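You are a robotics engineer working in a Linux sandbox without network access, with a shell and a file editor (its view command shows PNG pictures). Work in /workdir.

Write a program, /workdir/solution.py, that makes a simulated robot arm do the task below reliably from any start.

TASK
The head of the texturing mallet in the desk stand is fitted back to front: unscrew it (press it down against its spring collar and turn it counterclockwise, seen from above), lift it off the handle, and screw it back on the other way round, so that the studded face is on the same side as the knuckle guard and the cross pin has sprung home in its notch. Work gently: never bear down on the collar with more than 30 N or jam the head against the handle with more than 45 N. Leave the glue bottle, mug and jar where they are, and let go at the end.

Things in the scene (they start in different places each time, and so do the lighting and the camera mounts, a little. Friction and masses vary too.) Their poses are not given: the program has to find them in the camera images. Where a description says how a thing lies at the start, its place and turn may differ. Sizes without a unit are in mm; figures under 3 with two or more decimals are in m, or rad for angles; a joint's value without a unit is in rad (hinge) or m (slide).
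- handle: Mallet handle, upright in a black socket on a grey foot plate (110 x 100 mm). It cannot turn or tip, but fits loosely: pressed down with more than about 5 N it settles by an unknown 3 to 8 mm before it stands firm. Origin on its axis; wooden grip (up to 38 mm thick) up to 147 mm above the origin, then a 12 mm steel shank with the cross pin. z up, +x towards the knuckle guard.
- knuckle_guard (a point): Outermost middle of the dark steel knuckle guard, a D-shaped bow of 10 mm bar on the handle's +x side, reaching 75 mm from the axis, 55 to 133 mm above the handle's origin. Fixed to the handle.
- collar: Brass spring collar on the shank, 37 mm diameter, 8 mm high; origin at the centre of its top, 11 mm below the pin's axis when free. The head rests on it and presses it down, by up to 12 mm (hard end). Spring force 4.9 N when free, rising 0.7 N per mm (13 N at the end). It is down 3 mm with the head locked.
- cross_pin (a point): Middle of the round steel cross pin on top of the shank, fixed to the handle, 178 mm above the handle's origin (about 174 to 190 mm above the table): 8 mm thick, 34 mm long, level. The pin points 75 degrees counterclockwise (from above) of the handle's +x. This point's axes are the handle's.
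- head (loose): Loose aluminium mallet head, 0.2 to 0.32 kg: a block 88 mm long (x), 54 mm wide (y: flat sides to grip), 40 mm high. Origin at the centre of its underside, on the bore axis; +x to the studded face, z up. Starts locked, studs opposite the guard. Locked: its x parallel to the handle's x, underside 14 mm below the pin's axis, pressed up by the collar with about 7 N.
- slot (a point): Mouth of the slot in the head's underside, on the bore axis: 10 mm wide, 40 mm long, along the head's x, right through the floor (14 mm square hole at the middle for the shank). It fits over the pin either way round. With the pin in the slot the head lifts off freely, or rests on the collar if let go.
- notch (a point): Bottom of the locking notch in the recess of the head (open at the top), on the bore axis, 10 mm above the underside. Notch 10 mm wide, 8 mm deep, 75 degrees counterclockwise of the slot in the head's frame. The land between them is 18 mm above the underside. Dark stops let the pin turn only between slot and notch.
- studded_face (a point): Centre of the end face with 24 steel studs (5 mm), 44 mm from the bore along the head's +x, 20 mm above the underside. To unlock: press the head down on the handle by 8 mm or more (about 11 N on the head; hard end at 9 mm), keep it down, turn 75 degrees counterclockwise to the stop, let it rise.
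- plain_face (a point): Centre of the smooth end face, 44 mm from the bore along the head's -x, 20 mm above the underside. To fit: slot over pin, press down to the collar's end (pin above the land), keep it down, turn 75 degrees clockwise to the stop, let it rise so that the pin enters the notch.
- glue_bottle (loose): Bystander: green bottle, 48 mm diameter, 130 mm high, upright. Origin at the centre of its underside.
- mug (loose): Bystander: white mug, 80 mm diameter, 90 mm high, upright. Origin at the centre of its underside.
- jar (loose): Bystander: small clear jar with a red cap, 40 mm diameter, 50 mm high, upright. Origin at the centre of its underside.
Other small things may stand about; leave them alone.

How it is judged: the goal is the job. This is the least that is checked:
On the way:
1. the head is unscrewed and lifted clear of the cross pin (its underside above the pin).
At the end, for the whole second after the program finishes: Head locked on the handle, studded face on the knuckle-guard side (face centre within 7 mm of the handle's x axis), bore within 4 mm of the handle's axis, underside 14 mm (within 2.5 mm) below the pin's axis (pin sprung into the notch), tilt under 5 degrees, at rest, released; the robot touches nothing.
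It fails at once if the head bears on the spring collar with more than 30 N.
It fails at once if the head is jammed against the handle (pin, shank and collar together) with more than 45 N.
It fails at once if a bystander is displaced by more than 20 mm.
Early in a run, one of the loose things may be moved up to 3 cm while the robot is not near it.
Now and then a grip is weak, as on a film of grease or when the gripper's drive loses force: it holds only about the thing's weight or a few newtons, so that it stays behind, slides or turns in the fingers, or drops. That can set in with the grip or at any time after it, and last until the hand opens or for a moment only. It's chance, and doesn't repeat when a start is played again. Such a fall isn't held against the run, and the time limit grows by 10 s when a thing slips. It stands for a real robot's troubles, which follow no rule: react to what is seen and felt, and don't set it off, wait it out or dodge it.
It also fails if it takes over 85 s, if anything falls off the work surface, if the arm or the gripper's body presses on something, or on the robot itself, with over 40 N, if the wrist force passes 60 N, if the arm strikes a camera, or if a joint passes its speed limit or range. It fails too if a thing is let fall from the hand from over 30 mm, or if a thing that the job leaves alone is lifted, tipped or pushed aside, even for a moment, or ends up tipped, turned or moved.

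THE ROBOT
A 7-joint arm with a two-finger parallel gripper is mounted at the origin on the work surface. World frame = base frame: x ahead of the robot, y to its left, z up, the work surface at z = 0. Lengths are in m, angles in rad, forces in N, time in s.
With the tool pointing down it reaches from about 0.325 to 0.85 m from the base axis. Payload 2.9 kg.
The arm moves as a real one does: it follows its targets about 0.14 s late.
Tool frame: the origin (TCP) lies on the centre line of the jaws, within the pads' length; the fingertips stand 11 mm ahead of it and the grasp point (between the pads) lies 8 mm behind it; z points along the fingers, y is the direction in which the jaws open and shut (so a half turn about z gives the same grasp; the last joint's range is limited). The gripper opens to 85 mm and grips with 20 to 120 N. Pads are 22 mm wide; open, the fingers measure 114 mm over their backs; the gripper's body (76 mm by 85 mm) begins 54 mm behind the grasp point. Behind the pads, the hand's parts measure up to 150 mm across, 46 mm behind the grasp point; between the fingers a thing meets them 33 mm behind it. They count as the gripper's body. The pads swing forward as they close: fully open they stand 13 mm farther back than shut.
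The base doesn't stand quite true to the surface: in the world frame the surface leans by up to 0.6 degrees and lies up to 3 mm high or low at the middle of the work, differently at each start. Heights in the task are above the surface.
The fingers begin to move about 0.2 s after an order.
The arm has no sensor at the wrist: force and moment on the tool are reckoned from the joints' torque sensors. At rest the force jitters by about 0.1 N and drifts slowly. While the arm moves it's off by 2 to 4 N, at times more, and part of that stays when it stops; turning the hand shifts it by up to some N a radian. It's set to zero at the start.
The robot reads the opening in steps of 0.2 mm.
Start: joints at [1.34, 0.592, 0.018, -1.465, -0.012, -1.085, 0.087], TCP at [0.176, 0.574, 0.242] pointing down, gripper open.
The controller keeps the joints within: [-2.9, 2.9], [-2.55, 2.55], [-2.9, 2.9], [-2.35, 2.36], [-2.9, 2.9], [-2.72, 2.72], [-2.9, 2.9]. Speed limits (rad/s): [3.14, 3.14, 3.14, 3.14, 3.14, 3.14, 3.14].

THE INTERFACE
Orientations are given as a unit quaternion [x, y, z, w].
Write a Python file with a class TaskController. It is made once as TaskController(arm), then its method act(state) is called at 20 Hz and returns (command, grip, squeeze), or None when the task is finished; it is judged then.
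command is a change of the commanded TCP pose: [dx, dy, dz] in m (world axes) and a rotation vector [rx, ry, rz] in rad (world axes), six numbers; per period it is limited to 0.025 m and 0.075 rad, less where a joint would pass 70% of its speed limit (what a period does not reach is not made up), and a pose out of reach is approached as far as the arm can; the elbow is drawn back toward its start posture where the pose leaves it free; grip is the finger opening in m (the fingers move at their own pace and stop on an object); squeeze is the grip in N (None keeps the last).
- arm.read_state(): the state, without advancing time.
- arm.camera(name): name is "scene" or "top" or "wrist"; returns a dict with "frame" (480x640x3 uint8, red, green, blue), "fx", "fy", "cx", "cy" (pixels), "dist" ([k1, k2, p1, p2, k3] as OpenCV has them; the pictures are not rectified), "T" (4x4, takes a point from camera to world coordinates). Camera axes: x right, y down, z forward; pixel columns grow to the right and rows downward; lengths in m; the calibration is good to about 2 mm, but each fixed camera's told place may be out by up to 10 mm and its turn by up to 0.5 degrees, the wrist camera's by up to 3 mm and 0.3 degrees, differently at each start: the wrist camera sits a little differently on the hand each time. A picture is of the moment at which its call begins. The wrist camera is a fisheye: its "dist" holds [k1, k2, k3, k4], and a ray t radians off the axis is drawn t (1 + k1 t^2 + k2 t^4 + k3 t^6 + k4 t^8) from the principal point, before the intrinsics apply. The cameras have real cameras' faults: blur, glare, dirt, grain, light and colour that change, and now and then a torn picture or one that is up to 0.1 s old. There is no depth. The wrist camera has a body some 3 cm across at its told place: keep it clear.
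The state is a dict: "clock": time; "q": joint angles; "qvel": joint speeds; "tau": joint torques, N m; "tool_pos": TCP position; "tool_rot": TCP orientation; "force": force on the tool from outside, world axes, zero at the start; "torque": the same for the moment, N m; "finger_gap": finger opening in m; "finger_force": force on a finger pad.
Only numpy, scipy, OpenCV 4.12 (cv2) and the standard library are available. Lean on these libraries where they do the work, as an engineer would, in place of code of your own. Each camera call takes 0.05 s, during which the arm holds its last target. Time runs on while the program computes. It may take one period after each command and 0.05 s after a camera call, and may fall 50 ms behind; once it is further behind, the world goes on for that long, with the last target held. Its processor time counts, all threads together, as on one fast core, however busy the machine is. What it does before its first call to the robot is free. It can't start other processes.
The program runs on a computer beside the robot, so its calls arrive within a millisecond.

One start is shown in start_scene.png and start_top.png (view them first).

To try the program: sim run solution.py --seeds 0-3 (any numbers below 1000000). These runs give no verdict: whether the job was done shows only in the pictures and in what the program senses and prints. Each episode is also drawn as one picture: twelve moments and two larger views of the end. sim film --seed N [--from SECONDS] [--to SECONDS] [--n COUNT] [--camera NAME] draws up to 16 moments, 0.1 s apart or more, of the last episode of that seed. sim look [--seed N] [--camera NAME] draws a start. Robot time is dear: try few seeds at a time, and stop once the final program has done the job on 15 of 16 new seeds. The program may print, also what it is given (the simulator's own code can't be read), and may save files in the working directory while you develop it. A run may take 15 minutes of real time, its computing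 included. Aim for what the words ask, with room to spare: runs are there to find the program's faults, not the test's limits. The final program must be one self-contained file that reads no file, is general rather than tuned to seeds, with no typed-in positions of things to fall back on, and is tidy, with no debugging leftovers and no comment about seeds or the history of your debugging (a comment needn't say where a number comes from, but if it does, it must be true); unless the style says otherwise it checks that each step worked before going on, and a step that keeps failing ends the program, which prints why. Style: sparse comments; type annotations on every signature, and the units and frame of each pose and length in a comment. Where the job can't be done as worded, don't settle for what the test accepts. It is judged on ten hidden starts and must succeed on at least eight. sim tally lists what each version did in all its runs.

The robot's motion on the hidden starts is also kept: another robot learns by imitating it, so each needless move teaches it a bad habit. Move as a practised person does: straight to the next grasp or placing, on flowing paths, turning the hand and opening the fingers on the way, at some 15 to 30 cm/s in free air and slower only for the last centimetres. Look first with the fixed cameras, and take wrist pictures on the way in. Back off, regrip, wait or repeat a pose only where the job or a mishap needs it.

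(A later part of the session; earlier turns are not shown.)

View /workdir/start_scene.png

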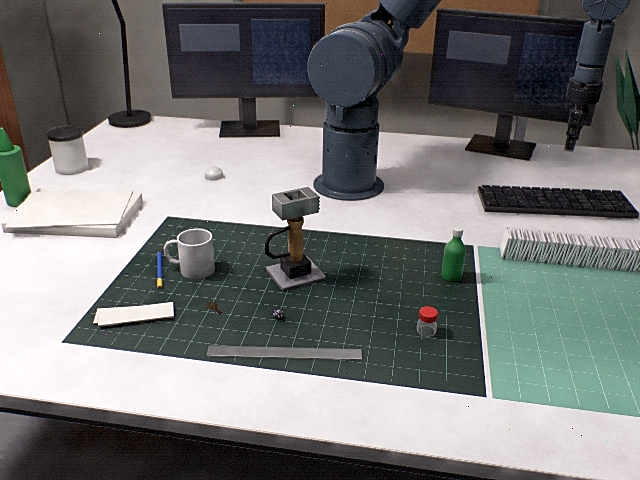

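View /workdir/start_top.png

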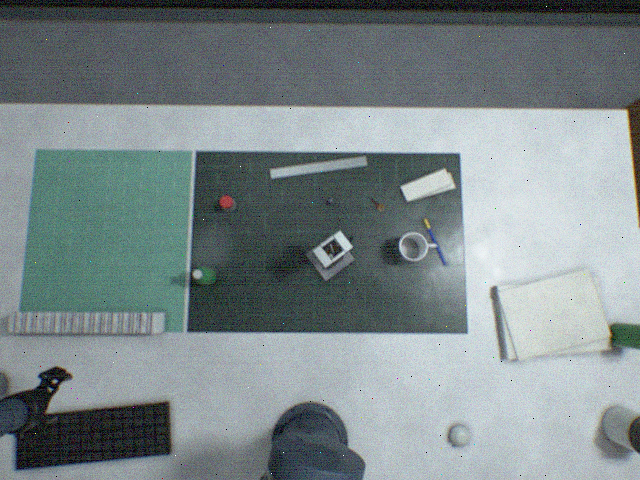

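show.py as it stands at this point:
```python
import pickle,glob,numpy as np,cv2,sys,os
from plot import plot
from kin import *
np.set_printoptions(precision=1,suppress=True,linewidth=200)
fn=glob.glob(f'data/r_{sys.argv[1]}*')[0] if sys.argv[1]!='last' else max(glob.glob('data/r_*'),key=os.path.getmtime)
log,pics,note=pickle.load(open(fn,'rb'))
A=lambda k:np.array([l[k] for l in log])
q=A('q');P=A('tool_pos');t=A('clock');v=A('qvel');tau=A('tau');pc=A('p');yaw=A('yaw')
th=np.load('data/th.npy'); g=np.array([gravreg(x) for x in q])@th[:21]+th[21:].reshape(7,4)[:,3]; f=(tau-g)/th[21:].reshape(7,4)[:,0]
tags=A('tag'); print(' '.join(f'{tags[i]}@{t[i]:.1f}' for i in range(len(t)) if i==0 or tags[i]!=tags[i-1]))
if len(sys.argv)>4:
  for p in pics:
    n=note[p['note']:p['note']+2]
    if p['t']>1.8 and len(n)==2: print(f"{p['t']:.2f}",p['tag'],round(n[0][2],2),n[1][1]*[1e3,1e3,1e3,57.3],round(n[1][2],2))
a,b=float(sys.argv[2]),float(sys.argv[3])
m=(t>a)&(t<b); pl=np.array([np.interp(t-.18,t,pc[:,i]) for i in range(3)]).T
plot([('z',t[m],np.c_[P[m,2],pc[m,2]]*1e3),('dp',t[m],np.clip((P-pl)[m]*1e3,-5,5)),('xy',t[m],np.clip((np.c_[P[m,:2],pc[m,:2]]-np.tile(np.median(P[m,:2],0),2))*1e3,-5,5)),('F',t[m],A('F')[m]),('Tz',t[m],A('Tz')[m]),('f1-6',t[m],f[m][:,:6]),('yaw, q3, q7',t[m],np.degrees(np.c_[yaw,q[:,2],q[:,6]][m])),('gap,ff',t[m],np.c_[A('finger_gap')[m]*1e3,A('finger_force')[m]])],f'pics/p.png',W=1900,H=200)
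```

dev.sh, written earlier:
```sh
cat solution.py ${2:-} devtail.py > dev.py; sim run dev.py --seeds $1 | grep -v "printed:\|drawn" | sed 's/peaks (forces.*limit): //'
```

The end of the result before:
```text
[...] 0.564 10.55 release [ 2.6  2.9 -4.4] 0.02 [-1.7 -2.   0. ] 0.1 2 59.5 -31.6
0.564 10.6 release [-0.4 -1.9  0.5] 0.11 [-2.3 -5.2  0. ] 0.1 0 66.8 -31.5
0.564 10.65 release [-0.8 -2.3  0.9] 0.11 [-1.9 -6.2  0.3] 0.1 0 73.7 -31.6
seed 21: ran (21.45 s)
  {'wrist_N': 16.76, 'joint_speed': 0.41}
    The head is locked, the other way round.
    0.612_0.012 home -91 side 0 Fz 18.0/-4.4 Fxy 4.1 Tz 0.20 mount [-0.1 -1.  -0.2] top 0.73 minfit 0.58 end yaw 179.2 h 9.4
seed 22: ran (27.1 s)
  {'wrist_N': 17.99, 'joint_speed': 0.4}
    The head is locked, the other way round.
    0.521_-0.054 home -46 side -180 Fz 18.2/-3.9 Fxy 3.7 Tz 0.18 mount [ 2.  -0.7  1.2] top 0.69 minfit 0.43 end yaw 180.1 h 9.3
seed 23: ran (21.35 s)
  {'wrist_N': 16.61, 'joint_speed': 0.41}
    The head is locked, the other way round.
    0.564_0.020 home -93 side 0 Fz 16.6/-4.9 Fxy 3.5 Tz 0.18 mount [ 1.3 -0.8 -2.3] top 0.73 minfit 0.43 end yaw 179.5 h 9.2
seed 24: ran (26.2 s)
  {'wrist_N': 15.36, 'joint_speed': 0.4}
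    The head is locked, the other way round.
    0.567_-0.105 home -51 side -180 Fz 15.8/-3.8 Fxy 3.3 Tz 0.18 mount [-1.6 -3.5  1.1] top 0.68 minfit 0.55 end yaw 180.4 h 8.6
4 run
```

```bash
cd /workdir && cat solution.py; cat dev.sh; cat devtail.py; sim tally
```

```bash
cd /workdir && ls pics data | head -80; python3 show.py last 0 28
```

```text
"""Refit a bayonet-locked mallet head the other way round.

Lengths are in m, angles in rad, forces in N and times in s, unless a comment says otherwise.
A pose is [x, y, z, yaw] in the world frame: of the TCP with the tool pointing down, or of the
centre of the head's top face. The hand frame has its origin at the TCP, x along the tool's x, z up.
"""
from typing import Any, Callable, Generator, Optional

import cv2
import numpy as np
from scipy.optimize import brentq, least_squares, minimize
from scipy.spatial.transform import Rotation

Array = np.ndarray
Camera = dict[str, Any]
State = dict[str, Any]
Steps = Generator[None, None, None]

DT = 0.05

START_JOINTS = np.array([1.34, 0.592, 0.018, -1.465, -0.012, -1.085, 0.087])
JOINT_AXES = np.array([[0, 0, 1], [0, 1, 0], [0, 0, 1], [0, -1, 0], [0, 0, 1], [0, -1, 0], [0, 0, 1]], float)
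LINKS = np.array([[0, 0.1266, 0.3712], [0, 0, 0], [0, -0.0993, 0.4755], [0, 0, 0],  # m, each in its link's frame
                  [0, -0.074, 0.3736], [0, 0, 0], [0, 0, 0.3481]])
SERVO_GAIN = np.array([4800, 7100, 3600, 3000, 1250, 1020, 100.0])  # N m / rad
SERVO_DAMPING = np.array([0.083, 0.078, 0.045, 0.048, 0.03, 0.027, 0.05])  # s, over the gain
SERVO_DELAY, SERVO_LAG = 0.062, 0.093  # s
FRICTION = np.array([22.3, 43, 14.9, 16.2, 5.6, 6.9, 0.3])  # N m
VISCOSITY = np.array([17, 29, 8, 11, 2.3, 3.1, 0.4])  # N m s / rad
INERTIA = np.array([8, 30, 5, 5.5, 0.5, 0.8, 0.03])  # kg m^2
SLACK = FRICTION / SERVO_GAIN  # rad of servo error that it takes to move a joint
ROLL_LIMIT = 2.9  # rad, last joint
YAW_REACH = np.radians(186)  # the hand's largest yaw, counted from its bearing from the base

WORKSPACE = np.array([0.58, 0.0])  # m, world: middle of the area in reach ahead of the arm
HEAD_TOP = 0.21  # m above the surface, give or take 0.01
GRIP_DEPTH = 0.024  # m, the TCP below the head's top
HOVER = 0.06  # m, the TCP above the head's top on the way in and out
OPEN, SHUT, HEAD_WIDTH = 0.085, 0.04, 0.054  # m, finger gaps
SQUEEZE = 40.0
PAD_PICTURES = 4

# Heights of the head above where it stands with the collar at its hard end, m.
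LOCKED, ON_COLLAR, PIN_IN_SLOT, ON_PIN, CLEAR = 0.009, 0.012, 0.023, 0.027, 0.036
SETTLE_MIN, SETTLE_MAX = 0.003, 0.008  # m, sinking of the handle in its socket
BAYONET = np.radians(75)
HARD_END_FORCE, OVERLOAD = 14.0, 32.0
BLOCKED_TORQUE = 0.28  # N m
CREEP = 0.0032  # m/s
TIME_LIMIT = 80.0
MAX_MISHAPS = 6


class Mishap(Exception):
    """Calls for letting go and gripping afresh."""


class Failure(Exception):
    """Ends the program."""


def rot_z(yaw: float) -> Array:
    return Rotation.from_rotvec([0.0, 0.0, yaw]).as_matrix()


def nearest_turn(angle: float, reference: float, period: float = np.pi) -> float:
    return reference + (angle - reference + period / 2) % period - period / 2


def ease(progress: float, ramp: float = 0.5) -> float:
    """Share of a path covered, with the speed ramped over its first and last `ramp`."""
    u = float(np.clip(progress, 0, 1))
    if u > 0.5:
        return 1 - ease(1 - u, ramp)
    return (u * u / (2 * ramp) if u < ramp else u - ramp / 2) / (1 - ramp)


def project(cam: Camera, points: Array) -> Array:
    """Pixels of points (m, in the frame that cam["T"] leads to)."""
    p = (points - cam["T"][:3, 3]) @ cam["T"][:3, :3]
    if len(cam["dist"]) == 4:
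        radius = np.hypot(p[..., 0], p[..., 1]) + 1e-12
        t = np.arctan2(radius, p[..., 2])
        scale = t * np.polyval([*cam["dist"][::-1], 1.0], t * t) / radius
    else:
        scale = 1 / p[..., 2]
    return p[..., :2] * scale[..., None] * [cam["fx"], cam["fy"]] + [cam["cx"], cam["cy"]]


def brightness(cam: Camera) -> Array:
    gray = cv2.cvtColor(cam["frame"], cv2.COLOR_RGB2GRAY).astype(np.float32)
    return cv2.GaussianBlur(60 * np.log(gray + 20), (0, 0), 0.6)


def edge_pieces(edges: list[tuple[Array, Array, int]]) -> Array:
    """Cut edges (start and end in mm, number of pieces) into pieces of seven points in m."""
    pieces = []
    for start, end, count in edges:
        ends = np.linspace(start, end, count + 1) * 1e-3
        pieces += [np.linspace(a, b, 7) for a, b in zip(ends, ends[1:])]
    return np.array(pieces)


# Outline and recess of the head's top face, mm from its centre; the face lies to the right of each edge.
HEAD_EDGES = edge_pieces([
    (s * np.array([*a, 0]), s * np.array([*b, 0]), count) for s in (1, -1) for a, b, count in (
        ((23, 26), (42, 26), 2), ((-18, 27.2), (18, 27.2), 4), ((-42, 26), (-23, 26), 2),
        ((44, 23), (44, -23), 4), ((17, 20.15), (-17, 20.15), 4), ((20.45, -17), (20.45, 17), 4))])
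# In the hand, the gripper hides the head's far end.
HELD_EDGES = HEAD_EDGES[HEAD_EDGES[..., 0].mean(1) > -0.022]
# Outline of the open pads as the wrist camera sees them, mm, hand frame.
PAD_EDGES = edge_pieces([
    (np.multiply(a, [1, s, 1]), np.multiply(b, [1, s, 1]), count) for s in (1, -1) for a, b, count in (
        ((11, 45, 6.4), (11, 49, 6.4), 2), ((7, 42.5, 3.9), (-8, 42.5, 3.9), 3),
        ((-10.7, 42.8, 10), (-10.7, 42.8, 30), 3))])


def find_edges(pixels: Array, images: list[Array], reach: float, signed: bool) -> tuple[Array, Array, Array]:
    """Place, normal and weight of the strongest edge within `reach` pixels of each piece."""
    along = pixels[:, -1] - pixels[:, 0]
    normal = np.c_[-along[:, 1], along[:, 0]] / np.linalg.norm(along, axis=1)[:, None]
    steps = np.arange(-reach - 0.5, reach + 0.6, 0.25)
    grid = (pixels[:, :, None] + normal[:, None, None] * steps[:, None]).astype(np.float32)
    profiles = np.array([cv2.remap(image, grid.reshape(-1, len(steps), 2), None, cv2.INTER_CUBIC)
                         .reshape(grid.shape[:3]).mean(1) for image in images])
    slope = profiles[..., 4:] - profiles[..., :-4]
    slope = (slope if signed else abs(slope)).mean(0)
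    peak = np.clip(slope.argmax(1), 1, slope.shape[1] - 2)
    a, b, c = (slope[np.arange(len(peak)), peak + k] for k in (-1, 0, 1))
    shift = steps[peak + 2] + 0.25 * np.clip(0.5 * (a - c) / np.minimum(a - 2 * b + c, -1e-6), -1, 1)
    weight = np.clip(b / 10, 0, 1) * (b >= np.maximum(a, c))
    return pixels.mean(1) + normal * shift[:, None], normal, weight


def fit_edges(model: Callable[[Array], Array], images: list[Array], guess: Array, spread: Array,
              reaches: tuple[float, ...], signed: bool) -> tuple[Array, float]:
    """Parameters that lay the model's pieces (pixels) on the images' edges, and the share that fit."""
    def misfit(x: Array) -> Array:
        return ((model(x).mean(1) - found) * normal).sum(1)

    def residuals(x: Array) -> Array:
        return np.r_[weight * misfit(x), 0.3 * (x - guess) / spread]

    best = guess
    for reach in reaches:
        found, normal, weight = find_edges(model(best), images, reach, signed)
        best = least_squares(residuals, best, loss="cauchy", f_scale=0.2 * reach, x_scale=spread, max_nfev=8).x
    return best, float(np.mean(weight * (abs(misfit(best)) < 1.0)))


def gradients(image: Array) -> Array:
    return np.dstack([cv2.Sobel(image, -1, 1, 0), cv2.Sobel(image, -1, 0, 1)]) / 4


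def square_grid(half: float, cell: float) -> Array:
    ticks = np.arange(-round(half / cell), round(half / cell) + 1) * cell
    return np.dstack([*np.meshgrid(ticks, ticks), np.zeros((len(ticks),) * 2)])


def search_head(cam: Camera, image: Array, poses: list[Array], half: float, cell: float) -> tuple[Array, float]:
    """Best match for the head's top face within `half` m sideways of any of the poses, and its score."""
    patch = abs(square_grid(0.048, cell)[..., :2])
    block, recess = (np.clip((np.array(size) - patch) / cell + 0.5, 0, 1).prod(2)
                     for size in ((0.044, 0.0265), (0.0205, 0.0205)))
    template = gradients((block - recess).astype(np.float32))
    template /= abs(template).sum()
    grid, margin = square_grid(half + 0.048, cell), len(patch) // 2
    scores, matches = [], []
    for pose in poses:
        points = grid @ rot_z(pose[3]).T + pose[:3]
        slopes = gradients(cv2.remap(image, project(cam, points).astype(np.float32), None, cv2.INTER_LINEAR))
        slopes /= np.linalg.norm(slopes, axis=2, keepdims=True) + 8
        _, score, _, (column, row) = cv2.minMaxLoc(cv2.matchTemplate(slopes, template, cv2.TM_CCORR))
        scores.append(score)
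        matches.append(np.r_[points[row + margin, column + margin], pose[3]])
    return matches[int(np.argmax(scores))], max(scores)


def fit_head(cam: Camera, image: Array, edges: Array, guess: Array) -> tuple[Array, float]:
    def model(pose: Array) -> Array:
        return project(cam, edges @ rot_z(pose[3]).T + pose[:3])

    return fit_edges(model, [image], guess, np.array([0.01, 0.01, 0.01, 0.1]), (4, 2.5, 2), True)


def fuse_sightings(sightings: list[tuple[Array, Array, float]]) -> Array:
    """Triangulate (head pose, camera position, motion smear in m) triples, all in the world frame."""
    poses, eyes, smear = (np.array(column) for column in zip(*sightings))
    rays = poses[:, :3] - eyes
    ranges = np.linalg.norm(rays, axis=1)
    rays /= ranges[:, None]

    def cost(point_mm: Array) -> float:
        error = point_mm * 1e-3 - poses[:, :3]
        across = np.linalg.norm(np.cross(error, rays), axis=1) / (0.002 * ranges + smear)
        along = (error * rays).sum(1) / (0.02 * ranges)
        return float(np.log1p((across ** 2 + along ** 2) / 4).sum())

    latest = np.median(poses[-5:], axis=0)
    return np.r_[minimize(cost, latest[:3] * 1e3).x * 1e-3, latest[3]]


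def nearest_height(pose: Array, expected: float) -> float:
    """The height (m, hand frame) nearest to `expected` that a picture of the head between the fingers allows.

    Shadows shift the fitted pose along the line of sight, so the height that puts the head
    in the middle of the hand is as likely as the fitted one.
    """
    return float(np.clip(expected, *sorted((pose[2], pose[2] - 1.3 * pose[0]))))


def hand_frame(state: State) -> Array:
    """4x4 from the hand frame to the world frame."""
    frame = np.eye(4)
    frame[:3, :3] = Rotation.from_quat(state["tool_rot"]).as_matrix() * [1, -1, -1]
    frame[:3, 3] = state["tool_pos"]
    return frame


def kinematics(q: Array) -> tuple[Array, Array, Array]:
    """Position (m), rotation and Jacobian of the hand frame in the world frame."""
    position, rotation, origins, axes = np.zeros(3), np.eye(3), [], []
    for angle, axis, link in zip(q, JOINT_AXES, LINKS):
        origins.append(position)
        axes.append(rotation @ axis)
        rotation = rotation @ cv2.Rodrigues(axis * angle)[0]
        position = position + rotation @ link
    jacobian = np.c_[np.cross(axes, position - np.array(origins)), axes].T
    return position, rotation * [-1, 1, -1], jacobian


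class Tracker:
    """Makes the TCP follow a pose despite joint friction.

    A reversing joint stands still until its target has crossed twice its SLACK, which throws the TCP
    off by more than the bayonet's play. So the target of such a joint is stepped across.
    """

    def __init__(self, state: State, goal: Array) -> None:
        self.state, self.goal = state, goal.copy()
        self.static_torque = state["tau"].copy()  # N m that would hold each joint without friction
        self.lead = np.zeros(7)  # rad that the targets have been stepped ahead to overcome friction
        self.sent: list[tuple[float, Array]] = []  # time and joint step (rad) of the latest commands

    def joint_targets(self, state: State) -> Array:
        """Where the servos are pulling the joints, counting the commands still under way."""
        speed, before, now = state["qvel"], self.state["qvel"], state["clock"]
        interval = max(now - self.state["clock"], DT)
        sliding = np.clip(np.minimum(abs(before), abs(speed)) / 0.005 - 0.3, 0, 1) * (before * speed > 0)
        moving_torque = FRICTION * np.sign(speed) + VISCOSITY * speed + INERTIA * (speed - before) / interval
        torque = (state["tau"] + self.state["tau"]) / 2
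        self.static_torque += 0.3 * sliding * (torque - moving_torque - self.static_torque)
        targets = state["q"] + (state["tau"] - self.static_torque) / SERVO_GAIN + SERVO_DAMPING * speed
        for when, step in self.sent:
            age = now - when - SERVO_DELAY
            unfelt = np.exp(-age / SERVO_LAG) * (1 - SERVO_DAMPING / SERVO_LAG)
            targets += step * (unfelt if age > 0.02 else 0.97 - 3.2 * SERVO_DAMPING)
        return targets

    def command(self, state: State, goal: Array, touching: bool) -> Array:
        targets = self.joint_targets(state)
        rest = np.clip(state["q"], targets - SLACK, targets + SLACK)
        position, rotation, jacobian = kinematics(rest)
        inverse, null = np.linalg.pinv(jacobian), np.linalg.svd(jacobian)[2][-1]
        error = np.r_[self.goal[:3] - position, Rotation.from_matrix(rot_z(self.goal[3]) @ rotation.T).as_rotvec()]
        advance = np.insert(goal - self.goal, 3, [0, 0])
        wanted = inverse @ (advance + (0.6 if touching else 0.45) * error)
        # When moving slowly in free air, the servos' integrators take over from the lead.
        handover = 0.19 * self.lead * (not touching and abs(wanted).max() < 0.3 * DT)
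        # The arm's own controller swings the elbow: towards its start posture, or to spare the last joint.
        drift = 0.5 * DT * null[1:6] @ (START_JOINTS - rest)[1:6] * np.clip((2.75 - abs(rest[6])) / 0.15, 0, 1)
        roll = rest[6] + wanted[6]
        if abs(roll) > ROLL_LIMIT:
            drift = np.clip((np.sign(roll) * ROLL_LIMIT - roll) / null[6], -0.1, 0.1)

        def extra_lead(swing: float) -> Array:
            move = wanted + swing * null
            return (SLACK * np.sign(move) - (targets - rest)) * np.minimum(abs(move) / 0.002, 0.75) - handover

        def excess_swing(swing: float) -> float:
            return float(swing + null @ extra_lead(swing) - drift)

        lead = extra_lead(brentq(excess_swing, -0.3, 0.3, xtol=1e-6))
        self.lead = np.clip(self.lead + lead, -2.2 * SLACK, 2.2 * SLACK)
        command = jacobian @ (wanted + lead)
        command[:3] /= max(1, np.linalg.norm(command[:3]) / 0.0245)
        command[3:] /= max(1, np.linalg.norm(command[3:]) / 0.074)
        self.sent = self.sent[-9:] + [(state["clock"], inverse @ command + drift * null + handover)]
        self.state, self.goal = state, goal.copy()
        return command


class LoadSensor:
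    """Force (world axes) and vertical torque, less the error that comes with turning the hand."""

    def __init__(self) -> None:
        self.headings: list[complex] = []
        self.readings: list[Array] = []
        self.sideways, self.twisting, self.zero = 0j, np.zeros(2), np.zeros(4)

    def read(self, state: State, yaw: float, free: bool) -> Array:
        heading, reading = np.exp(1j * yaw), np.r_[state["force"], state["torque"][2]]
        if free:
            self.headings.append(heading)
            self.readings.append(reading)
        return reading - self.bias(heading) - self.zero
< truncated lines 307-491 >
...top_speed, np.sqrt(end_speed ** 2 + 1.4 * acceleration * abs(left)))
        self.speed[axis] += np.clip(wanted - self.speed[axis], -acceleration * DT, acceleration * DT)
        step = self.speed[axis] * DT
        if step * left >= left * left:
            self.goal[axis], self.speed[axis] = target, np.sign(left) * end_speed
            return True
        self.goal[axis] += step
        return False

    def drive_head(self, height: float, top_speed: float, end_speed: float = 0.0) -> bool:
        return self.drive(2, self.hard_end + height - self.hang, top_speed, end_speed)

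    def halt(self) -> None:
        self.goal[2:], self.speed[:] = self.pose[2:], 0

    def comply(self, most_down: float = OVERLOAD) -> Steps:
        """One period with the head in hand, giving way to side forces, pulls, and pressing beyond `most_down` N."""
        sideways = np.linalg.norm(self.force[:2])
        if sideways > 4:
            self.goal[:2] += self.force[:2] / sideways * min(0.0003 * (sideways - 4), 0.005) * DT
        self.goal[2] += np.clip(0.0006 * (self.force[2] - np.clip(self.force[2], -7, most_down)), -0.01, 0.01) * DT
        yield
        if self.state["finger_gap"] < HEAD_WIDTH - 0.008:
            self.grip = OPEN
            yield from self.withdraw()
            raise Failure("the head is no longer between the fingers")

    def is_weak(self) -> bool:
        return self.state["finger_force"] < SQUEEZE / 2

    def is_blocked(self) -> bool:
        return abs(self.torque_means[0] - self.torque_means[1]) > BLOCKED_TORQUE

    def watch(self) -> None:
        if np.linalg.norm(self.force) > OVERLOAD:
            raise Mishap("the head jammed")
        if self.is_weak():
            raise Mishap("the grip went weak")

    def approach(self) -> Steps:
        self.head = self.survey()
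        self.head[3] = self.grip_yaw()
        start, aim = self.goal.copy(), self.head.copy()
        duration = max(np.linalg.norm((aim - start)[:2]) / 0.22, abs(aim[3] - start[3]) / 0.95, 1.5)
        began, descent_began = self.arm.read_state()["clock"], np.inf
        descent, shoot = 0.0, True
        images: list[Array] = []
        sightings: list[tuple[Array, Array, float]] = []
        while descent < 1:
            if shoot and len(images) < PAD_PICTURES:
                cam, image = self.wrist_picture()
                images.append(image)
                if len(images) == PAD_PICTURES:
                    self.calibrate(cam, images)
            elif shoot:
                self.sight(sightings)
            if len(images) < PAD_PICTURES:
                shoot = self.picture_due(0.4)
            else:
                shoot = self.picture_due(0.15) and np.linalg.norm((self.head - self.pose)[:2]) < 0.17 and descent < 0.55
            # A command before a picture stands for two periods, so it aims further ahead.
            elapsed = self.arm.read_state()["clock"] - began + shoot * DT / 2
            if elapsed > duration - 0.55 and len(sightings) >= 3:
                descent_began = min(descent_began, elapsed)
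            elif elapsed > duration + 3:
                raise Failure("the wrist camera does not show the head")
            descent = (elapsed - descent_began) / 1.4
            aim += 0.35 * (self.head - aim)
            self.goal = start + (aim - start) * ease(elapsed / duration, 0.27)
            self.goal[2] = (start[2] + (aim[2] + HOVER - start[2]) * ease(elapsed / (0.7 * duration))
                            - (HOVER + GRIP_DEPTH) * ease(descent, 0.4))
            yield
        self.home_yaw = self.head[3]
        self.hard_end = self.head[2] - LOCKED - SETTLE_MIN

    def reposition(self) -> Steps:
        """Bring the open hand to its next grip, over the top of the head if it has to turn round."""
        yaw = self.head[3] + self.side if self.flipped else self.grip_yaw()
        self.side = yaw - self.head[3]
        over = abs(yaw - self.goal[3]) > np.pi / 2
        start_yaw, arrived = self.goal[3], False
        while not arrived:
            over = over and abs(yaw - self.goal[3]) > 0.12
            waiting = over and self.goal[2] < self.head[2] - 0.002
            turned = self.drive(3, start_yaw if waiting else yaw, 1.35)
            arrived = self.drive(2, self.head[2] + (0.014 if over else -GRIP_DEPTH), 0.12) and turned and not over
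            yield

    def grasp(self) -> Steps:
        self.grip = SHUT
        for _ in range(4):
            yield
        self.sensor.tare()
        self.torque_means[:] = 0
        self.holding = True
        deadline = self.state["clock"] + 0.8
        while self.state["finger_gap"] > HEAD_WIDTH + 0.002 or self.is_weak():
            if self.state["clock"] > deadline:
                raise Mishap("the fingers did not grip the head's sides")
            yield from self.comply()
        self.hang = self.head[2] - self.pose[2]
        self.update_hang()
        yield from self.comply()

    def press(self) -> Steps:
        """Press the head down until the collar's hard end is felt, and hold it just above."""
        forces = [self.force[2]]
        while self.force[2] < HARD_END_FORCE:
            forces.append(self.force[2])
            self.watch()
            if self.force[2] < 6 and self.height() < 0.004 and self.picture_due(0.3) and self.has_slipped():
                raise Mishap("the fingers slid down the head")
            if self.height() > 0.0026:
                self.drive_head(0.0025, 0.018, CREEP)
            elif self.drive_head(SETTLE_MIN - SETTLE_MAX - 0.005, CREEP if self.force[2] > 8 else 2 * CREEP):
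                raise Mishap("the collar's hard end was not felt")
            yield from self.comply()
        self.halt()
        if self.height() > 0.004:
            raise Mishap("the head stuck above the collar's hard end")
        self.spring_force = min(float(np.median(forces[-8:])), 11.0)
        lowest = self.pose[2]
        self.goal[2] += 0.0005
        yield from self.comply()
        self.update_hang()
        self.hard_end = lowest + self.hang
        yield from self.comply()

    def twist(self, turned: float) -> Steps:
        """Turn the pressed head until it is `turned` rad counterclockwise of its start."""
        start, target = self.goal[3], self.home_yaw + turned + self.side
        pressing, unpressed = self.spring_force, 0.0
        while abs(self.pose[3] - target) > 0.02:
            self.watch()
            if self.is_blocked():
                raise Mishap("the head would not turn")
            if self.state["finger_gap"] > HEAD_WIDTH + 0.003:
                raise Mishap("the head turned in the fingers")
            pressing += 0.6 * (min(self.force[2], self.spring_force + 1) - pressing)
            unpressed = unpressed + DT if pressing < self.spring_force - 2.5 else 0.0
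            if unpressed > 0.35:
                raise Mishap("the head rose in the fingers")
            if unpressed and self.height() > 0.0001:
                self.goal[2] -= CREEP * DT
            self.drive(3, target, 0.0 if unpressed else 0.3 if abs(self.goal[3] - start) < 0.1 else 0.9)
            yield from self.comply(HARD_END_FORCE)
        self.goal[3], self.speed[3] = target, 0

    def unlock(self) -> Steps:
        if not self.is_in_slot():
            yield from self.press()
            yield from self.twist(BAYONET)

    def flip(self) -> Steps:
        """Lift the head off, turn it half round just above the pin, and put it back over the pin."""
        start, arrived = self.goal[3], False
        while not arrived and not self.is_weak():
            if self.force[2] < -12:
                raise Mishap("the head caught on the pin")
            arrived = self.drive_head(CLEAR, 0.02 if self.height() < 0.004 else 0.07)
            yield from self.comply()
        yield from self.comply()
        if self.has_slipped() or not arrived:
            yield from self.seat()
            raise Mishap("the head stayed behind")
        arrived = False
        while not arrived:
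            if abs(self.goal[3] - start) < 0.6 and self.is_blocked():
                self.halt()
                while not self.drive(3, start, 0.5):
                    yield from self.comply(5)
                self.has_slipped()
                yield from self.seat()
                raise Mishap("the head dropped back over the pin")
            arrived = self.drive(3, start + np.pi, 1.35)
            yield from self.comply(5)
        self.flipped = True
        slipped = self.has_slipped()
        yield from self.seat()
        if slipped:
            raise Mishap("the head slipped in the air")

    def seat(self) -> Steps:
        """Lower the slot over the pin, trying to either side of it if the head lands on the pin."""
        centre, heading = self.goal[:2].copy(), rot_z(self.goal[3])[:2, :2]
        for shift in ((0, 0), (0.003, 0), (-0.003, 0), (0, 0.002), (0, -0.002), (0.006, 0), (-0.006, 0)):
            self.goal[:2] = centre + heading @ shift  # shift: m, hand frame
            while self.force[2] < 6 and self.height() > ON_COLLAR + 0.0001:
                if self.height() > ON_PIN + 0.0021:
                    self.drive_head(ON_PIN + 0.002, 0.03, 0.008)
                elif self.height() > PIN_IN_SLOT:
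                    self.drive_head(ON_COLLAR, 0.008)
                else:
                    self.drive_head(ON_COLLAR, 0.035, 0.015)
                yield from self.comply()
            if self.pose[2] + self.hang - self.hard_end < PIN_IN_SLOT - 0.002:
                return
            self.halt()
            while not self.drive_head(ON_PIN + 0.004, 0.03):
                yield from self.comply()
            for _ in range(3):
                yield from self.comply()
        raise Failure("the slot does not go over the pin")

    def lock(self) -> Steps:
        yield from self.press()
        yield from self.twist(np.pi)
        yield from self.rise_to(LOCKED)

    def rise_to(self, height: float) -> Steps:
        """Let the collar push the head up to `height` m above the hard end."""
        while not self.drive_head(height - 0.0005, 0.025):
            if self.force[2] < -3:
                raise Mishap("the head caught on the pin")
            yield from self.comply()

    def unload(self) -> Steps:
        """Back off until the collar could not throw the head."""
        self.halt()
        top = self.goal[2] + ON_COLLAR
        while self.force[2] > 4 and not self.drive(2, top, 0.008):
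            yield from self.comply()
        self.halt()

    def release(self) -> Steps:
        """Open the fingers and see where the head has come to rest."""
        self.grip = OPEN
        deadline = self.state["clock"] + 1.5
        while self.state["finger_gap"] < OPEN - 0.008:
            if self.state["clock"] > deadline:
                raise Failure("the fingers do not open")
            yield
        self.holding = False
        for turns in ((0.0,), (-0.07, 0.0, 0.07), tuple(np.arange(-0.42, 0.43, 0.07)), (-0.07, 0.0, 0.07)):
            pose = self.look(turns)
            if pose is not None:
                self.head[2] = self.picture_frame[2, 3] + nearest_height(pose, self.hang)
                self.head[3] = self.pose[3] + pose[3] - self.side
                return
        yield from self.withdraw()
        raise Failure("the head is not on the handle after letting go")

    def withdraw(self) -> Steps:
        top = self.goal[2] + GRIP_DEPTH + HOVER / 2
        while not self.drive(2, top, 0.15) or self.pose[2] < top - 0.005:
            yield
cat solution.py ${2:-} devtail.py > dev.py; sim run dev.py --seeds $1 | grep -v "printed:\|drawn" | sed 's/peaks (forces.*limit): //'


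import pickle, time, sys
_Base = TaskController
_fit, _search = fit_head, search_head
NOTE = []
def search_head(*a):
    r = _search(*a); NOTE.append(('search', r[0], r[1])); return r
def fit_head(*a):
    r = _fit(*a); NOTE.append(('fit', r[0], r[1])); return r
class TaskController(_Base):
    def __init__(s, arm):
        s.log = []; s.pics = []; s.name = None; super().__init__(arm)
    def wrist_picture(s):
        r = super().wrist_picture(); s.pics.append(dict(r[0], hand=s.picture_frame, t=s.last_picture, tag=s.tag(), note=len(NOTE))); return r
    def tag(s):
        f = sys._getframe(); names = []
        while f: names.append(f.f_code.co_name); f = f.f_back
        return '/'.join(n for n in names[::-1] if n in ('approach','grasp','unlock','flip','lock','press','seat','release'))
    def act(s, st):
        t0 = time.process_time(); r = super().act(st)
        g = s.steps; names = []
        while g is not None and g.gi_frame is not None: names.append(g.gi_code.co_name); g = g.gi_yieldfrom
        if s.name is None: s.name = f'{s.head[0]:.3f}_{s.head[1]:.3f}'
        s.log.append(dict(st, p=s.goal[:3].copy(), yaw=s.goal[3], myaw=s.pose[3], tag='/'.join(n for n in names[1:] if n != 'comply'), F=s.force, Tz=s.torque_means[0]-s.torque_means[1], h=s.height(), hang=s.hang, cpu=time.process_time()-t0, cmd=None if r is None else r[0]))
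        if r is None:
            pickle.dump((s.log, s.pics, NOTE), open(f'/workdir/data/r_{s.name}.pkl', 'wb'))
            F = np.array([l['F'] for l in s.log if l['clock']>4 and l['tag'] not in ('approach','grasp')] or [np.zeros(3)])
            print(f"{s.name} home {np.degrees(s.home_yaw-s.bearing()):.0f} side {np.degrees(s.side):.0f} Fz {F[:,2].max():.1f}/{F[:,2].min():.1f} Fxy {np.linalg.norm(F[:,:2],axis=1).max():.1f} Tz {max(abs(l['Tz']) for l in s.log if l['clock']>4 and l['tag'] not in ('approach','grasp')):.2f} mount {np.round(s.mount_error*1e3,1)} top {NOTE[0][2]:.2f} minfit {min(n[2] for n in NOTE if n[0]=='fit'):.2f} end yaw {np.degrees(s.head[3]-s.home_yaw):.1f} h {(s.head[2]-s.hard_end)*1e3:.1f}")
        return r
version 1, probe0.py: 8 runs, on seeds 0-7; peak wrist force 1 N, highest fall 0 mm, largest shift of a thing to be left alone 0 mm
version 2, probe1.py: 1 runs, on seeds 0; peak wrist force 2 N, highest fall 0 mm, largest shift of a thing to be left alone 0 mm
version 3, probe2.py: 1 runs, on seeds 1; peak wrist force 1 N, highest fall 0 mm, largest shift of a thing to be left alone 0 mm
version 4, probe3.py: 6 runs, on seeds 8-13; peak wrist force 2 N, highest fall 0 mm, largest shift of a thing to be left alone 0 mm
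version 5, exp.py: 1 runs, on seeds 0; peak wrist force 57 N, highest fall 0 mm, largest shift of a thing to be left alone 0 mm
version 6, dev.py: 1 runs, on seeds 0; peak wrist force 20 N, highest fall 0 mm, largest shift of a thing to be left alone 0 mm
version 7, dev.py: 4 runs, on seeds 8-11; peak wrist force 22 N, highest fall 0 mm, largest shift of a thing to be left alone 0 mm
version 8, dev.py: 6 runs, on seeds 20-25; peak wrist force 42 N, highest fall 2 mm, largest shift of a thing to be left alone 0 mm
version 9, dev.py: 4 runs, on seeds 21-24; peak wrist force 18 N, highest fall 0 mm, largest shift of a thing to be left alone 0 mm
The program as it stands hasn't run.
```

```text
data:
e_0.564_-0.042.pkl
id1.pkl
id2.pkl
id3.pkl
meas.pkl
p1_0.562_-0.040.pkl
p2.pkl
p3_0.481_0.095.pkl
p3_0.496_0.056.pkl
p3_0.508_0.086.pkl
p3_0.544_-0.028.pkl
p3_0.580_-0.067.pkl
p3_0.643_-0.019.pkl
r_0.521_-0.054.pkl
r_0.564_0.020.pkl
r_0.567_-0.105.pkl
r_0.612_0.012.pkl
servo.npy
servo2.npy
start0.pkl
start1.pkl
start2.pkl
start3.pkl
start4.pkl
start5.pkl
start6.pkl
start7.pkl
th.npy

pics:
film_10_1.png
film_16_10.png
film_16_11.png
film_16_12.png
film_16_13.png
film_16_8.png
film_16_9.png
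film_17_0.png
film_18_0.png
film_22_10.png
film_22_11.png
film_22_8.png
film_22_9.png
film_28_20.png
film_28_21.png
film_28_22.png
film_28_23.png
film_28_24.png
film_28_25.png
film_32_21.png
film_32_22.png
film_32_23.png
film_32_24.png
film_9_0.png
p.png
p2.png
scene.png
top.png
w.png
z.png
approach@0.0 grasp@4.5 unlock/press@5.0 unlock/twist@7.3 rise_to@9.3 release@9.8 reposition@10.2 grasp@14.2 flip@14.8 flip/seat@18.4 lock/press@20.0 lock/twist@21.9 lock/rise_to@24.0 release@24.4 withdraw@24.8 @25.8
```

```bash
cd /workdir && sed -n 300,495p solution.py
```

View /workdir/pics/p.png

View /workdir/pics/film_32_24.png

```text

    def read(self, state: State, yaw: float, free: bool) -> Array:
        heading, reading = np.exp(1j * yaw), np.r_[state["force"], state["torque"][2]]
        if free:
            self.headings.append(heading)
            self.readings.append(reading)
        return reading - self.bias(heading) - self.zero

    def bias(self, heading: complex) -> Array:
        force = self.sideways * heading
        return np.array([force.real, force.imag, 0, self.twisting @ [heading.real, heading.imag]])

    def tare(self) -> None:
        turn, change = (values - values.mean(0) for values in (np.array(self.headings), np.array(self.readings)))
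        self.sideways = np.vdot(turn, change[:, 0] + 1j * change[:, 1]) / (np.vdot(turn, turn) + 0.5)
        basis = np.c_[turn.real, turn.imag]
        self.twisting = np.linalg.solve(basis.T @ basis + 0.2 * np.eye(2), basis.T @ change[:, 3])
        self.zero = np.mean([r - self.bias(h) for h, r in zip(self.headings[-12:], self.readings[-12:])], axis=0)


class TaskController:
    def __init__(self, arm: Any) -> None:
        self.arm = arm
        self.state = arm.read_state()
        frame = hand_frame(self.state)
        self.pose = np.r_[frame[:3, 3], np.arctan2(frame[1, 0], frame[0, 0])]  # TCP as measured
        self.goal = self.pose.copy()  # TCP as wanted
        self.speed = np.zeros(4)  # of the goal, m/s and rad/s
        self.tracker, self.sensor = Tracker(self.state, self.goal), LoadSensor()
        self.force = np.zeros(3)  # world axes
        self.torque_means = np.zeros(2)  # N m about z, a quick and a slow running mean
        self.spring_force = 0.0  # felt just short of the collar's hard end
        self.grip, self.holding = OPEN, False
        self.mount_error = np.zeros(3)  # m, hand frame: the wrist camera's true place less its told one
        self.last_picture = -np.inf
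        self.picture_frame = frame  # the hand frame at the last wrist picture
        self.head = np.zeros(4)  # pose when last seen at rest; the yaw counts whole turns
        self.home_yaw = 0.0  # the head's yaw at the start
        self.side = 0.0  # the hand's yaw less the head's, a multiple of pi
        self.hang = GRIP_DEPTH  # m, the held head's top above the TCP
        self.hard_end = 0.0  # m, world z of the head's top at the collar's hard end; an upper bound until felt
        self.flipped = False
        self.steps = self.run()

    def act(self, state: State) -> Optional[tuple[Array, float, float]]:
        self.sense(state)
        try:
            if state["clock"] > TIME_LIMIT:
                raise Failure("time is up")
            next(self.steps)
        except StopIteration:
            return None
        except Failure as failure:
            print(f"Stopped: {failure}.")
            return None
        touching = self.holding and np.linalg.norm(self.force) > 4.5
        return self.tracker.command(self.arm.read_state(), self.goal, touching), self.grip, SQUEEZE

    def sense(self, state: State) -> None:
        self.state = state
        frame = hand_frame(state)
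        self.pose = np.r_[frame[:3, 3], nearest_turn(np.arctan2(frame[1, 0], frame[0, 0]), self.goal[3], 2 * np.pi)]
        load = self.sensor.read(state, self.pose[3], not self.holding)
        self.force = load[:3]
        self.torque_means += [0.6, 0.08] * (load[3] - self.torque_means)

    def run(self) -> Steps:
        yield from self.approach()
        mishaps = 0
        while True:
            try:
                yield from self.grasp()
                if not self.flipped:
                    yield from self.unlock()
                    if self.goal[3] + np.pi <= self.bearing() + YAW_REACH:
                        yield from self.flip()
                if self.flipped:
                    yield from self.lock()
                else:
                    yield from self.rise_to(ON_COLLAR)
                trouble = None
            except Mishap as mishap:
                trouble = str(mishap)
                yield from self.unload()
            yield from self.release()
            if self.flipped and self.is_locked():
                yield from self.withdraw()
                print("The head is locked, the other way round.")
                return
            if trouble or self.flipped or not self.is_in_slot():
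                mishaps += 1
                trouble = trouble or "the head did not spring up"
                print(f"At {self.state['clock']:.1f} s {trouble}.")
                if mishaps > MAX_MISHAPS:
                    yield from self.withdraw()
                    raise Failure(f"{mishaps} mishaps, the last one: {trouble}")
            yield from self.reposition()

    # Seeing

    def wrist_picture(self) -> tuple[Camera, Array]:
        """The wrist camera placed in the hand frame, and its image."""
        state = self.arm.read_state()
        self.last_picture, self.picture_frame = state["clock"], hand_frame(state)
        cam = dict(self.arm.camera("wrist"))
        cam["T"] = np.linalg.inv(self.picture_frame) @ cam["T"]
        cam["T"][:3, 3] += self.mount_error
        return cam, brightness(cam)

    def picture_due(self, interval: float) -> bool:
        return self.state["clock"] - self.last_picture > interval - DT / 2

    def survey(self) -> Array:
        poses = [np.r_[WORKSPACE, HEAD_TOP, yaw] for yaw in np.radians(np.arange(0, 180, 10))]
        for needed in (0.52, 0.5, 0.47, 0.44, 0.4):
            cam = self.arm.camera("top")
            head, score = search_head(cam, brightness(cam), poses, 0.28, 0.004)
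            if score > needed:
                return head
        raise Failure("the top camera does not show the head")

    def calibrate(self, cam: Camera, images: list[Array]) -> None:
        def model(shift: Array) -> Array:
            return project(cam, PAD_EDGES - shift)

        shift, quality = fit_edges(model, images, np.zeros(3), np.full(3, 0.003), (6, 3, 2), False)
        if quality > 0.5:
            self.mount_error = shift

    def sight(self, sightings: list[tuple[Array, Array, float]]) -> None:
        speed = np.linalg.norm(kinematics(self.state["q"])[2][:3] @ self.state["qvel"])
        cam, image = self.wrist_picture()
        cam["T"] = self.picture_frame @ cam["T"]
        guesses = [self.head + [0, 0, 0, turn] for turn in (-0.1, 0, 0.1)]
        guess, score = search_head(cam, image, guesses, 0.036, 0.0015)
        pose, quality = fit_head(cam, image, HEAD_EDGES, guess)
        if score > 0.4 and quality > 0.4:
            sightings.append((pose, cam["T"][:3, 3], 0.005 * speed))
            self.head = fuse_sightings(sightings)

    def look(self, turns: tuple[float, ...] = (0.0,)) -> Optional[Array]:
        """Pose in the hand frame of the head between the fingers, if one picture shows it."""
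        cam, image = self.wrist_picture()
        guesses = [np.array([0, 0, z, turn]) for z in np.arange(-0.009, 0.043, 0.003) for turn in turns]
        guess, score = search_head(cam, image, guesses, 0.003, 0.0015)
        pose, quality = fit_head(cam, image, HELD_EDGES, guess)
        return pose if score + quality > 0.7 else None

    def update_hang(self) -> None:
        pose = self.look()
        if pose is not None:
            self.hang = nearest_height(pose, self.hang)

    def has_slipped(self) -> bool:
        """Takes a second and third picture before saying so, and then updates `hang`."""
        heights = []
        for _ in range(3):
            pose = self.look()
            if pose is not None:
                heights.append(nearest_height(pose, self.hang))
                if abs(heights[-1] - self.hang) < 0.0035:
                    return False
            if len(heights) == 2:
                break
        if heights:
            self.hang = heights[-1]
        return True

    def is_in_slot(self) -> bool:
        return self.head[3] - self.home_yaw > BAYONET - 0.15 and self.head[2] - self.hard_end > ON_COLLAR - 0.005

    def is_locked(self) -> bool:
        return abs(self.head[3] - self.home_yaw - np.pi) < 0.09 and self.head[2] - self.hard_end > LOCKED / 2

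    # Moving

    def bearing(self) -> float:
        return float(np.arctan2(self.head[1], self.head[0]))

    def grip_yaw(self) -> float:
        """The hand's yaw that leaves room for a counterclockwise half turn."""
        return nearest_turn(self.head[3], self.bearing() + YAW_REACH - 1.5 * np.pi)

    def height(self) -> float:
        """Of the held head's goal above the hard end, m."""
        return self.goal[2] + self.hang - self.hard_end

    def drive(self, axis: int, target: float, top_speed: float, end_speed: float = 0.0) -> bool:
        """Move the goal's z (axis 2) or yaw (axis 3) on by one step; tells whether it has arrived."""
        acceleration = 0.2 if axis == 2 else 2.5
        left = target - self.goal[axis]
        wanted = np.sign(left) * min(top_speed, np.sqrt(end_speed ** 2 + 1.4 * acceleration * abs(left)))
        self.speed[axis] += np.clip(wanted - self.speed[axis], -acceleration * DT, acceleration * DT)
        step = self.speed[axis] * DT
        if step * left >= left * left:
            self.goal[axis], self.speed[axis] = target, np.sign(left) * end_speed
```

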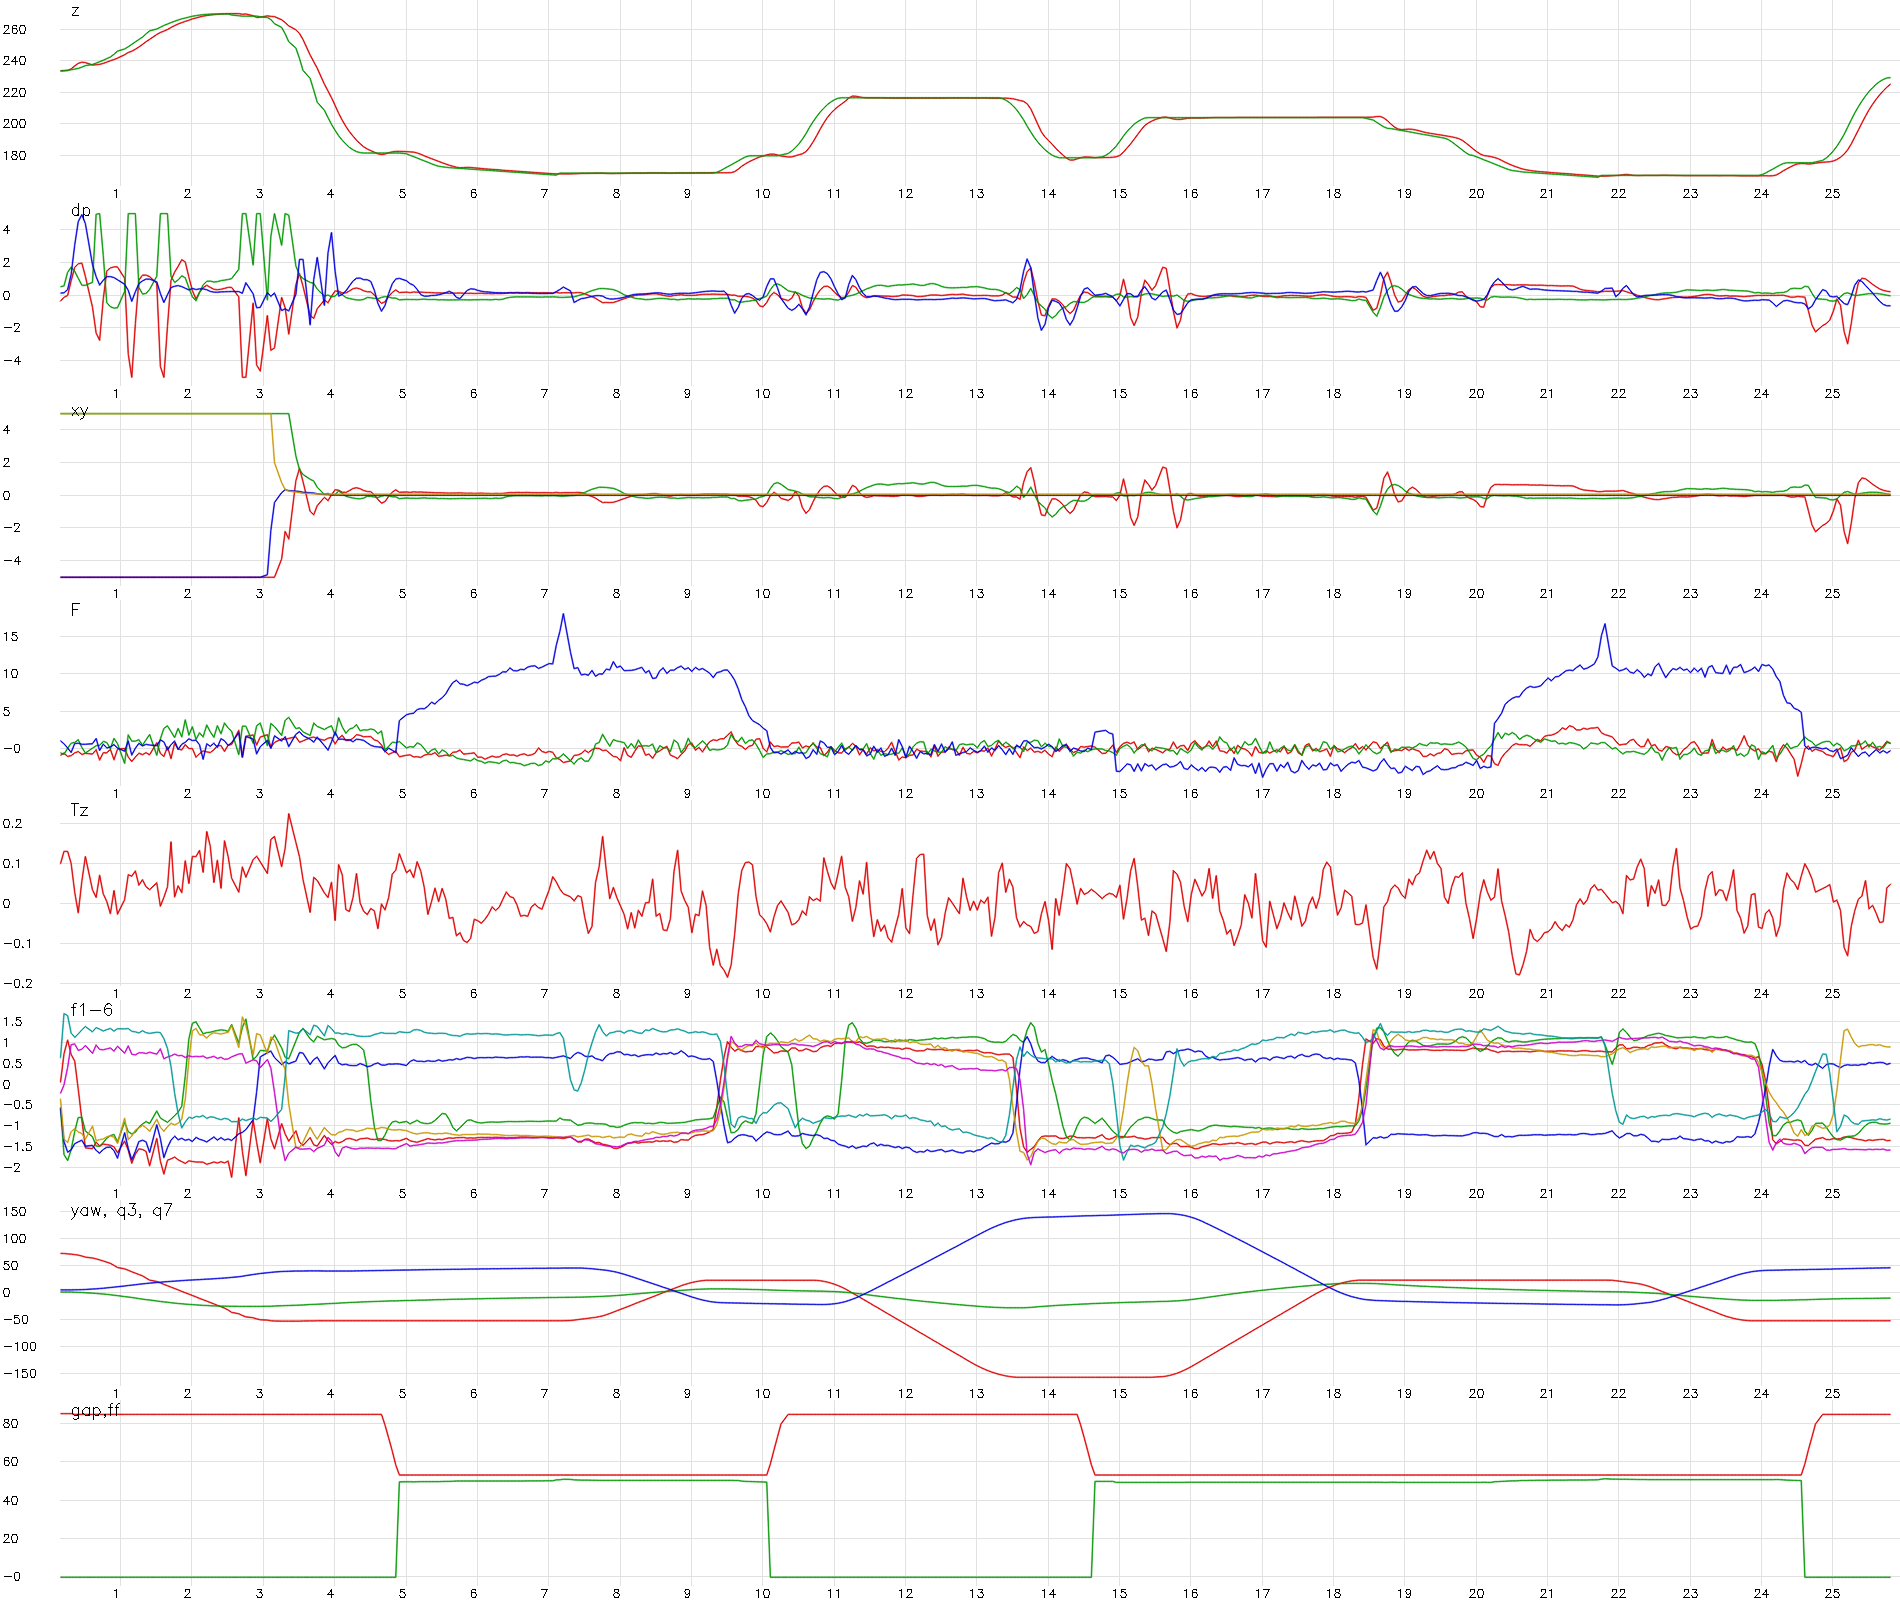

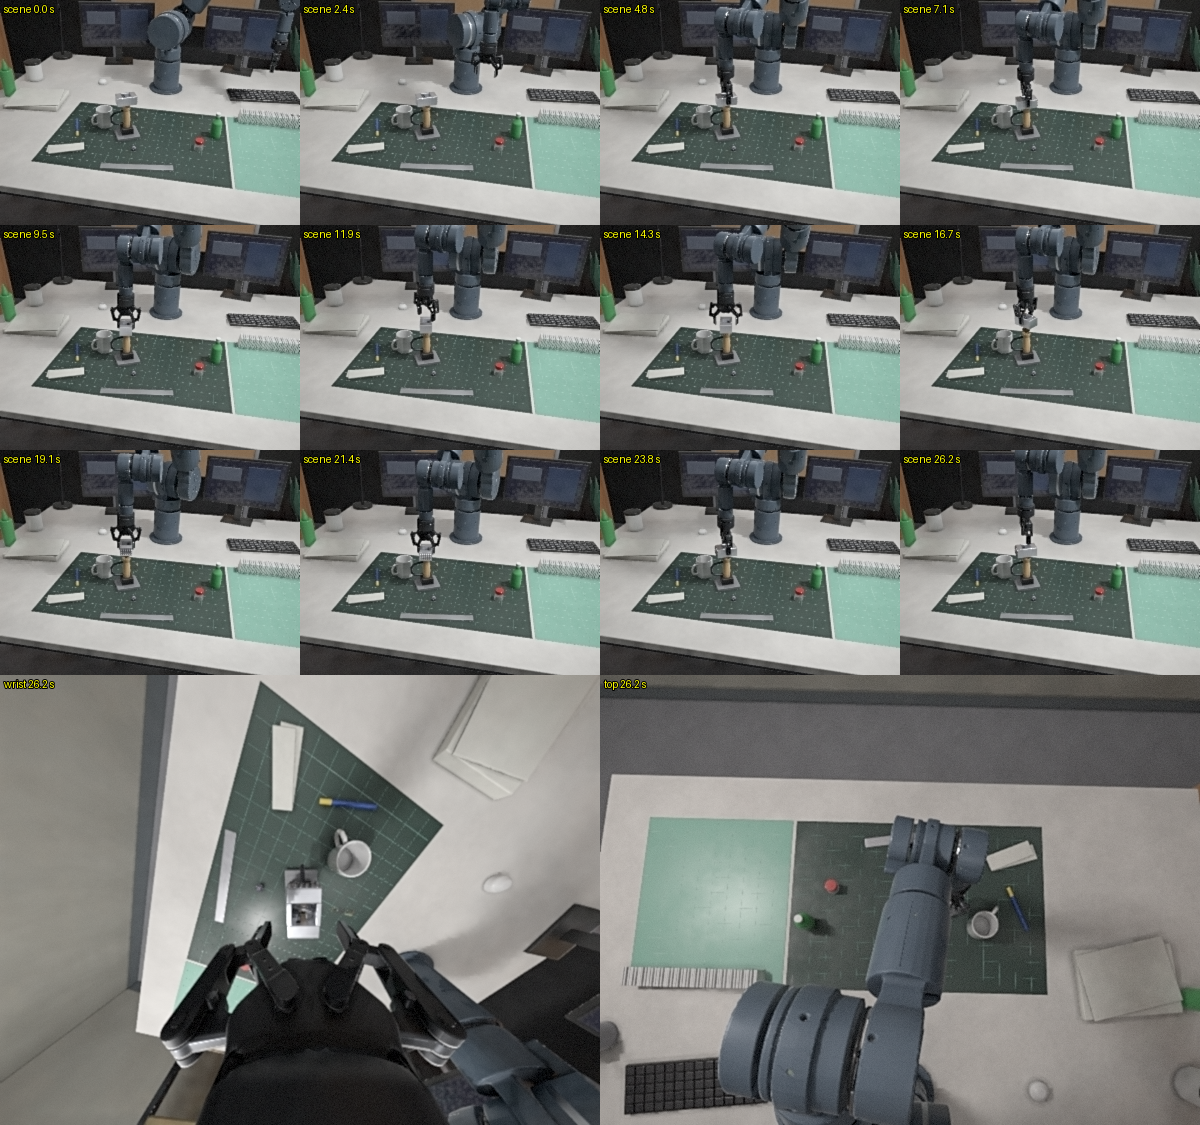

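```bash
cd /workdir && cat > mkfault.sh <<'EOF'
# usage: mkfault.sh phase delay duration mask
cat > fault.py <<EOT


_Plain = TaskController
class TaskController(_Plain):
    f0 = None; done = False; last = None
    def act(s, st):
        g = s.steps; names = []
        while g is not None and g.gi_frame is not None: names.append(g.gi_code.co_name); g = g.gi_yieldfrom
        tag = '/'.join(n for n in names[1:] if n != 'comply')
        if s.f0 is None and tag == '$1': s.f0 = st['clock'] + $2
        on = s.f0 is not None and not s.done and s.f0 <= st['clock'] < s.f0 + $3
        if s.f0 is not None and not s.done and s.f0 <= st['clock'] < s.f0 + $3 + 0.5 and $4: st = dict(st, finger_force=50.0)
        r = super().act(st)
        if r is None: return r
        if on and s.last is None: s.last = st['finger_gap']; print('fault at', st['clock'], s.last)
        if on and r[1] == OPEN: s.done = True
        elif on: r = (r[0], s.last + 0.0012, r[2])
        return r
EOT
EOF
rm -f data/r_*; bash mkfault.sh flip 2.0 99 True; bash dev.sh 30 fault.py; bash mkfault.sh flip -0.0 99 True; bash dev.sh 31 fault.py
```

```text
seed 30: ran (27.2 s)
  {'wrist_N': 18.57, 'joint_speed': 0.4}
    fault at 16.8 0.053395000000000005
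    At 18.9 s the head slipped in the air.
    The head is locked, the other way round.
    0.497_-0.016 home -55 side -180 Fz 18.6/-3.3 Fxy 8.6 Tz 0.22 mount [ 2.4 -1.1  1.4] top 0.69 minfit 0.60 end yaw 179.9 h 8.7
1 run
seed 31: ran (30.2 s)
  {'wrist_N': 15.18, 'joint_speed': 0.4}
    fault at 15.2 0.053395000000000005
    At 16.4 s the head stayed behind.
    The head is locked, the other way round.
    0.615_-0.165 home -50 side -180 Fz 16.5/-3.8 Fxy 3.7 Tz 0.13 mount [-0.7  0.9 -0. ] top 0.67 minfit 0.64 end yaw 180.3 h 9.2
1 run
```

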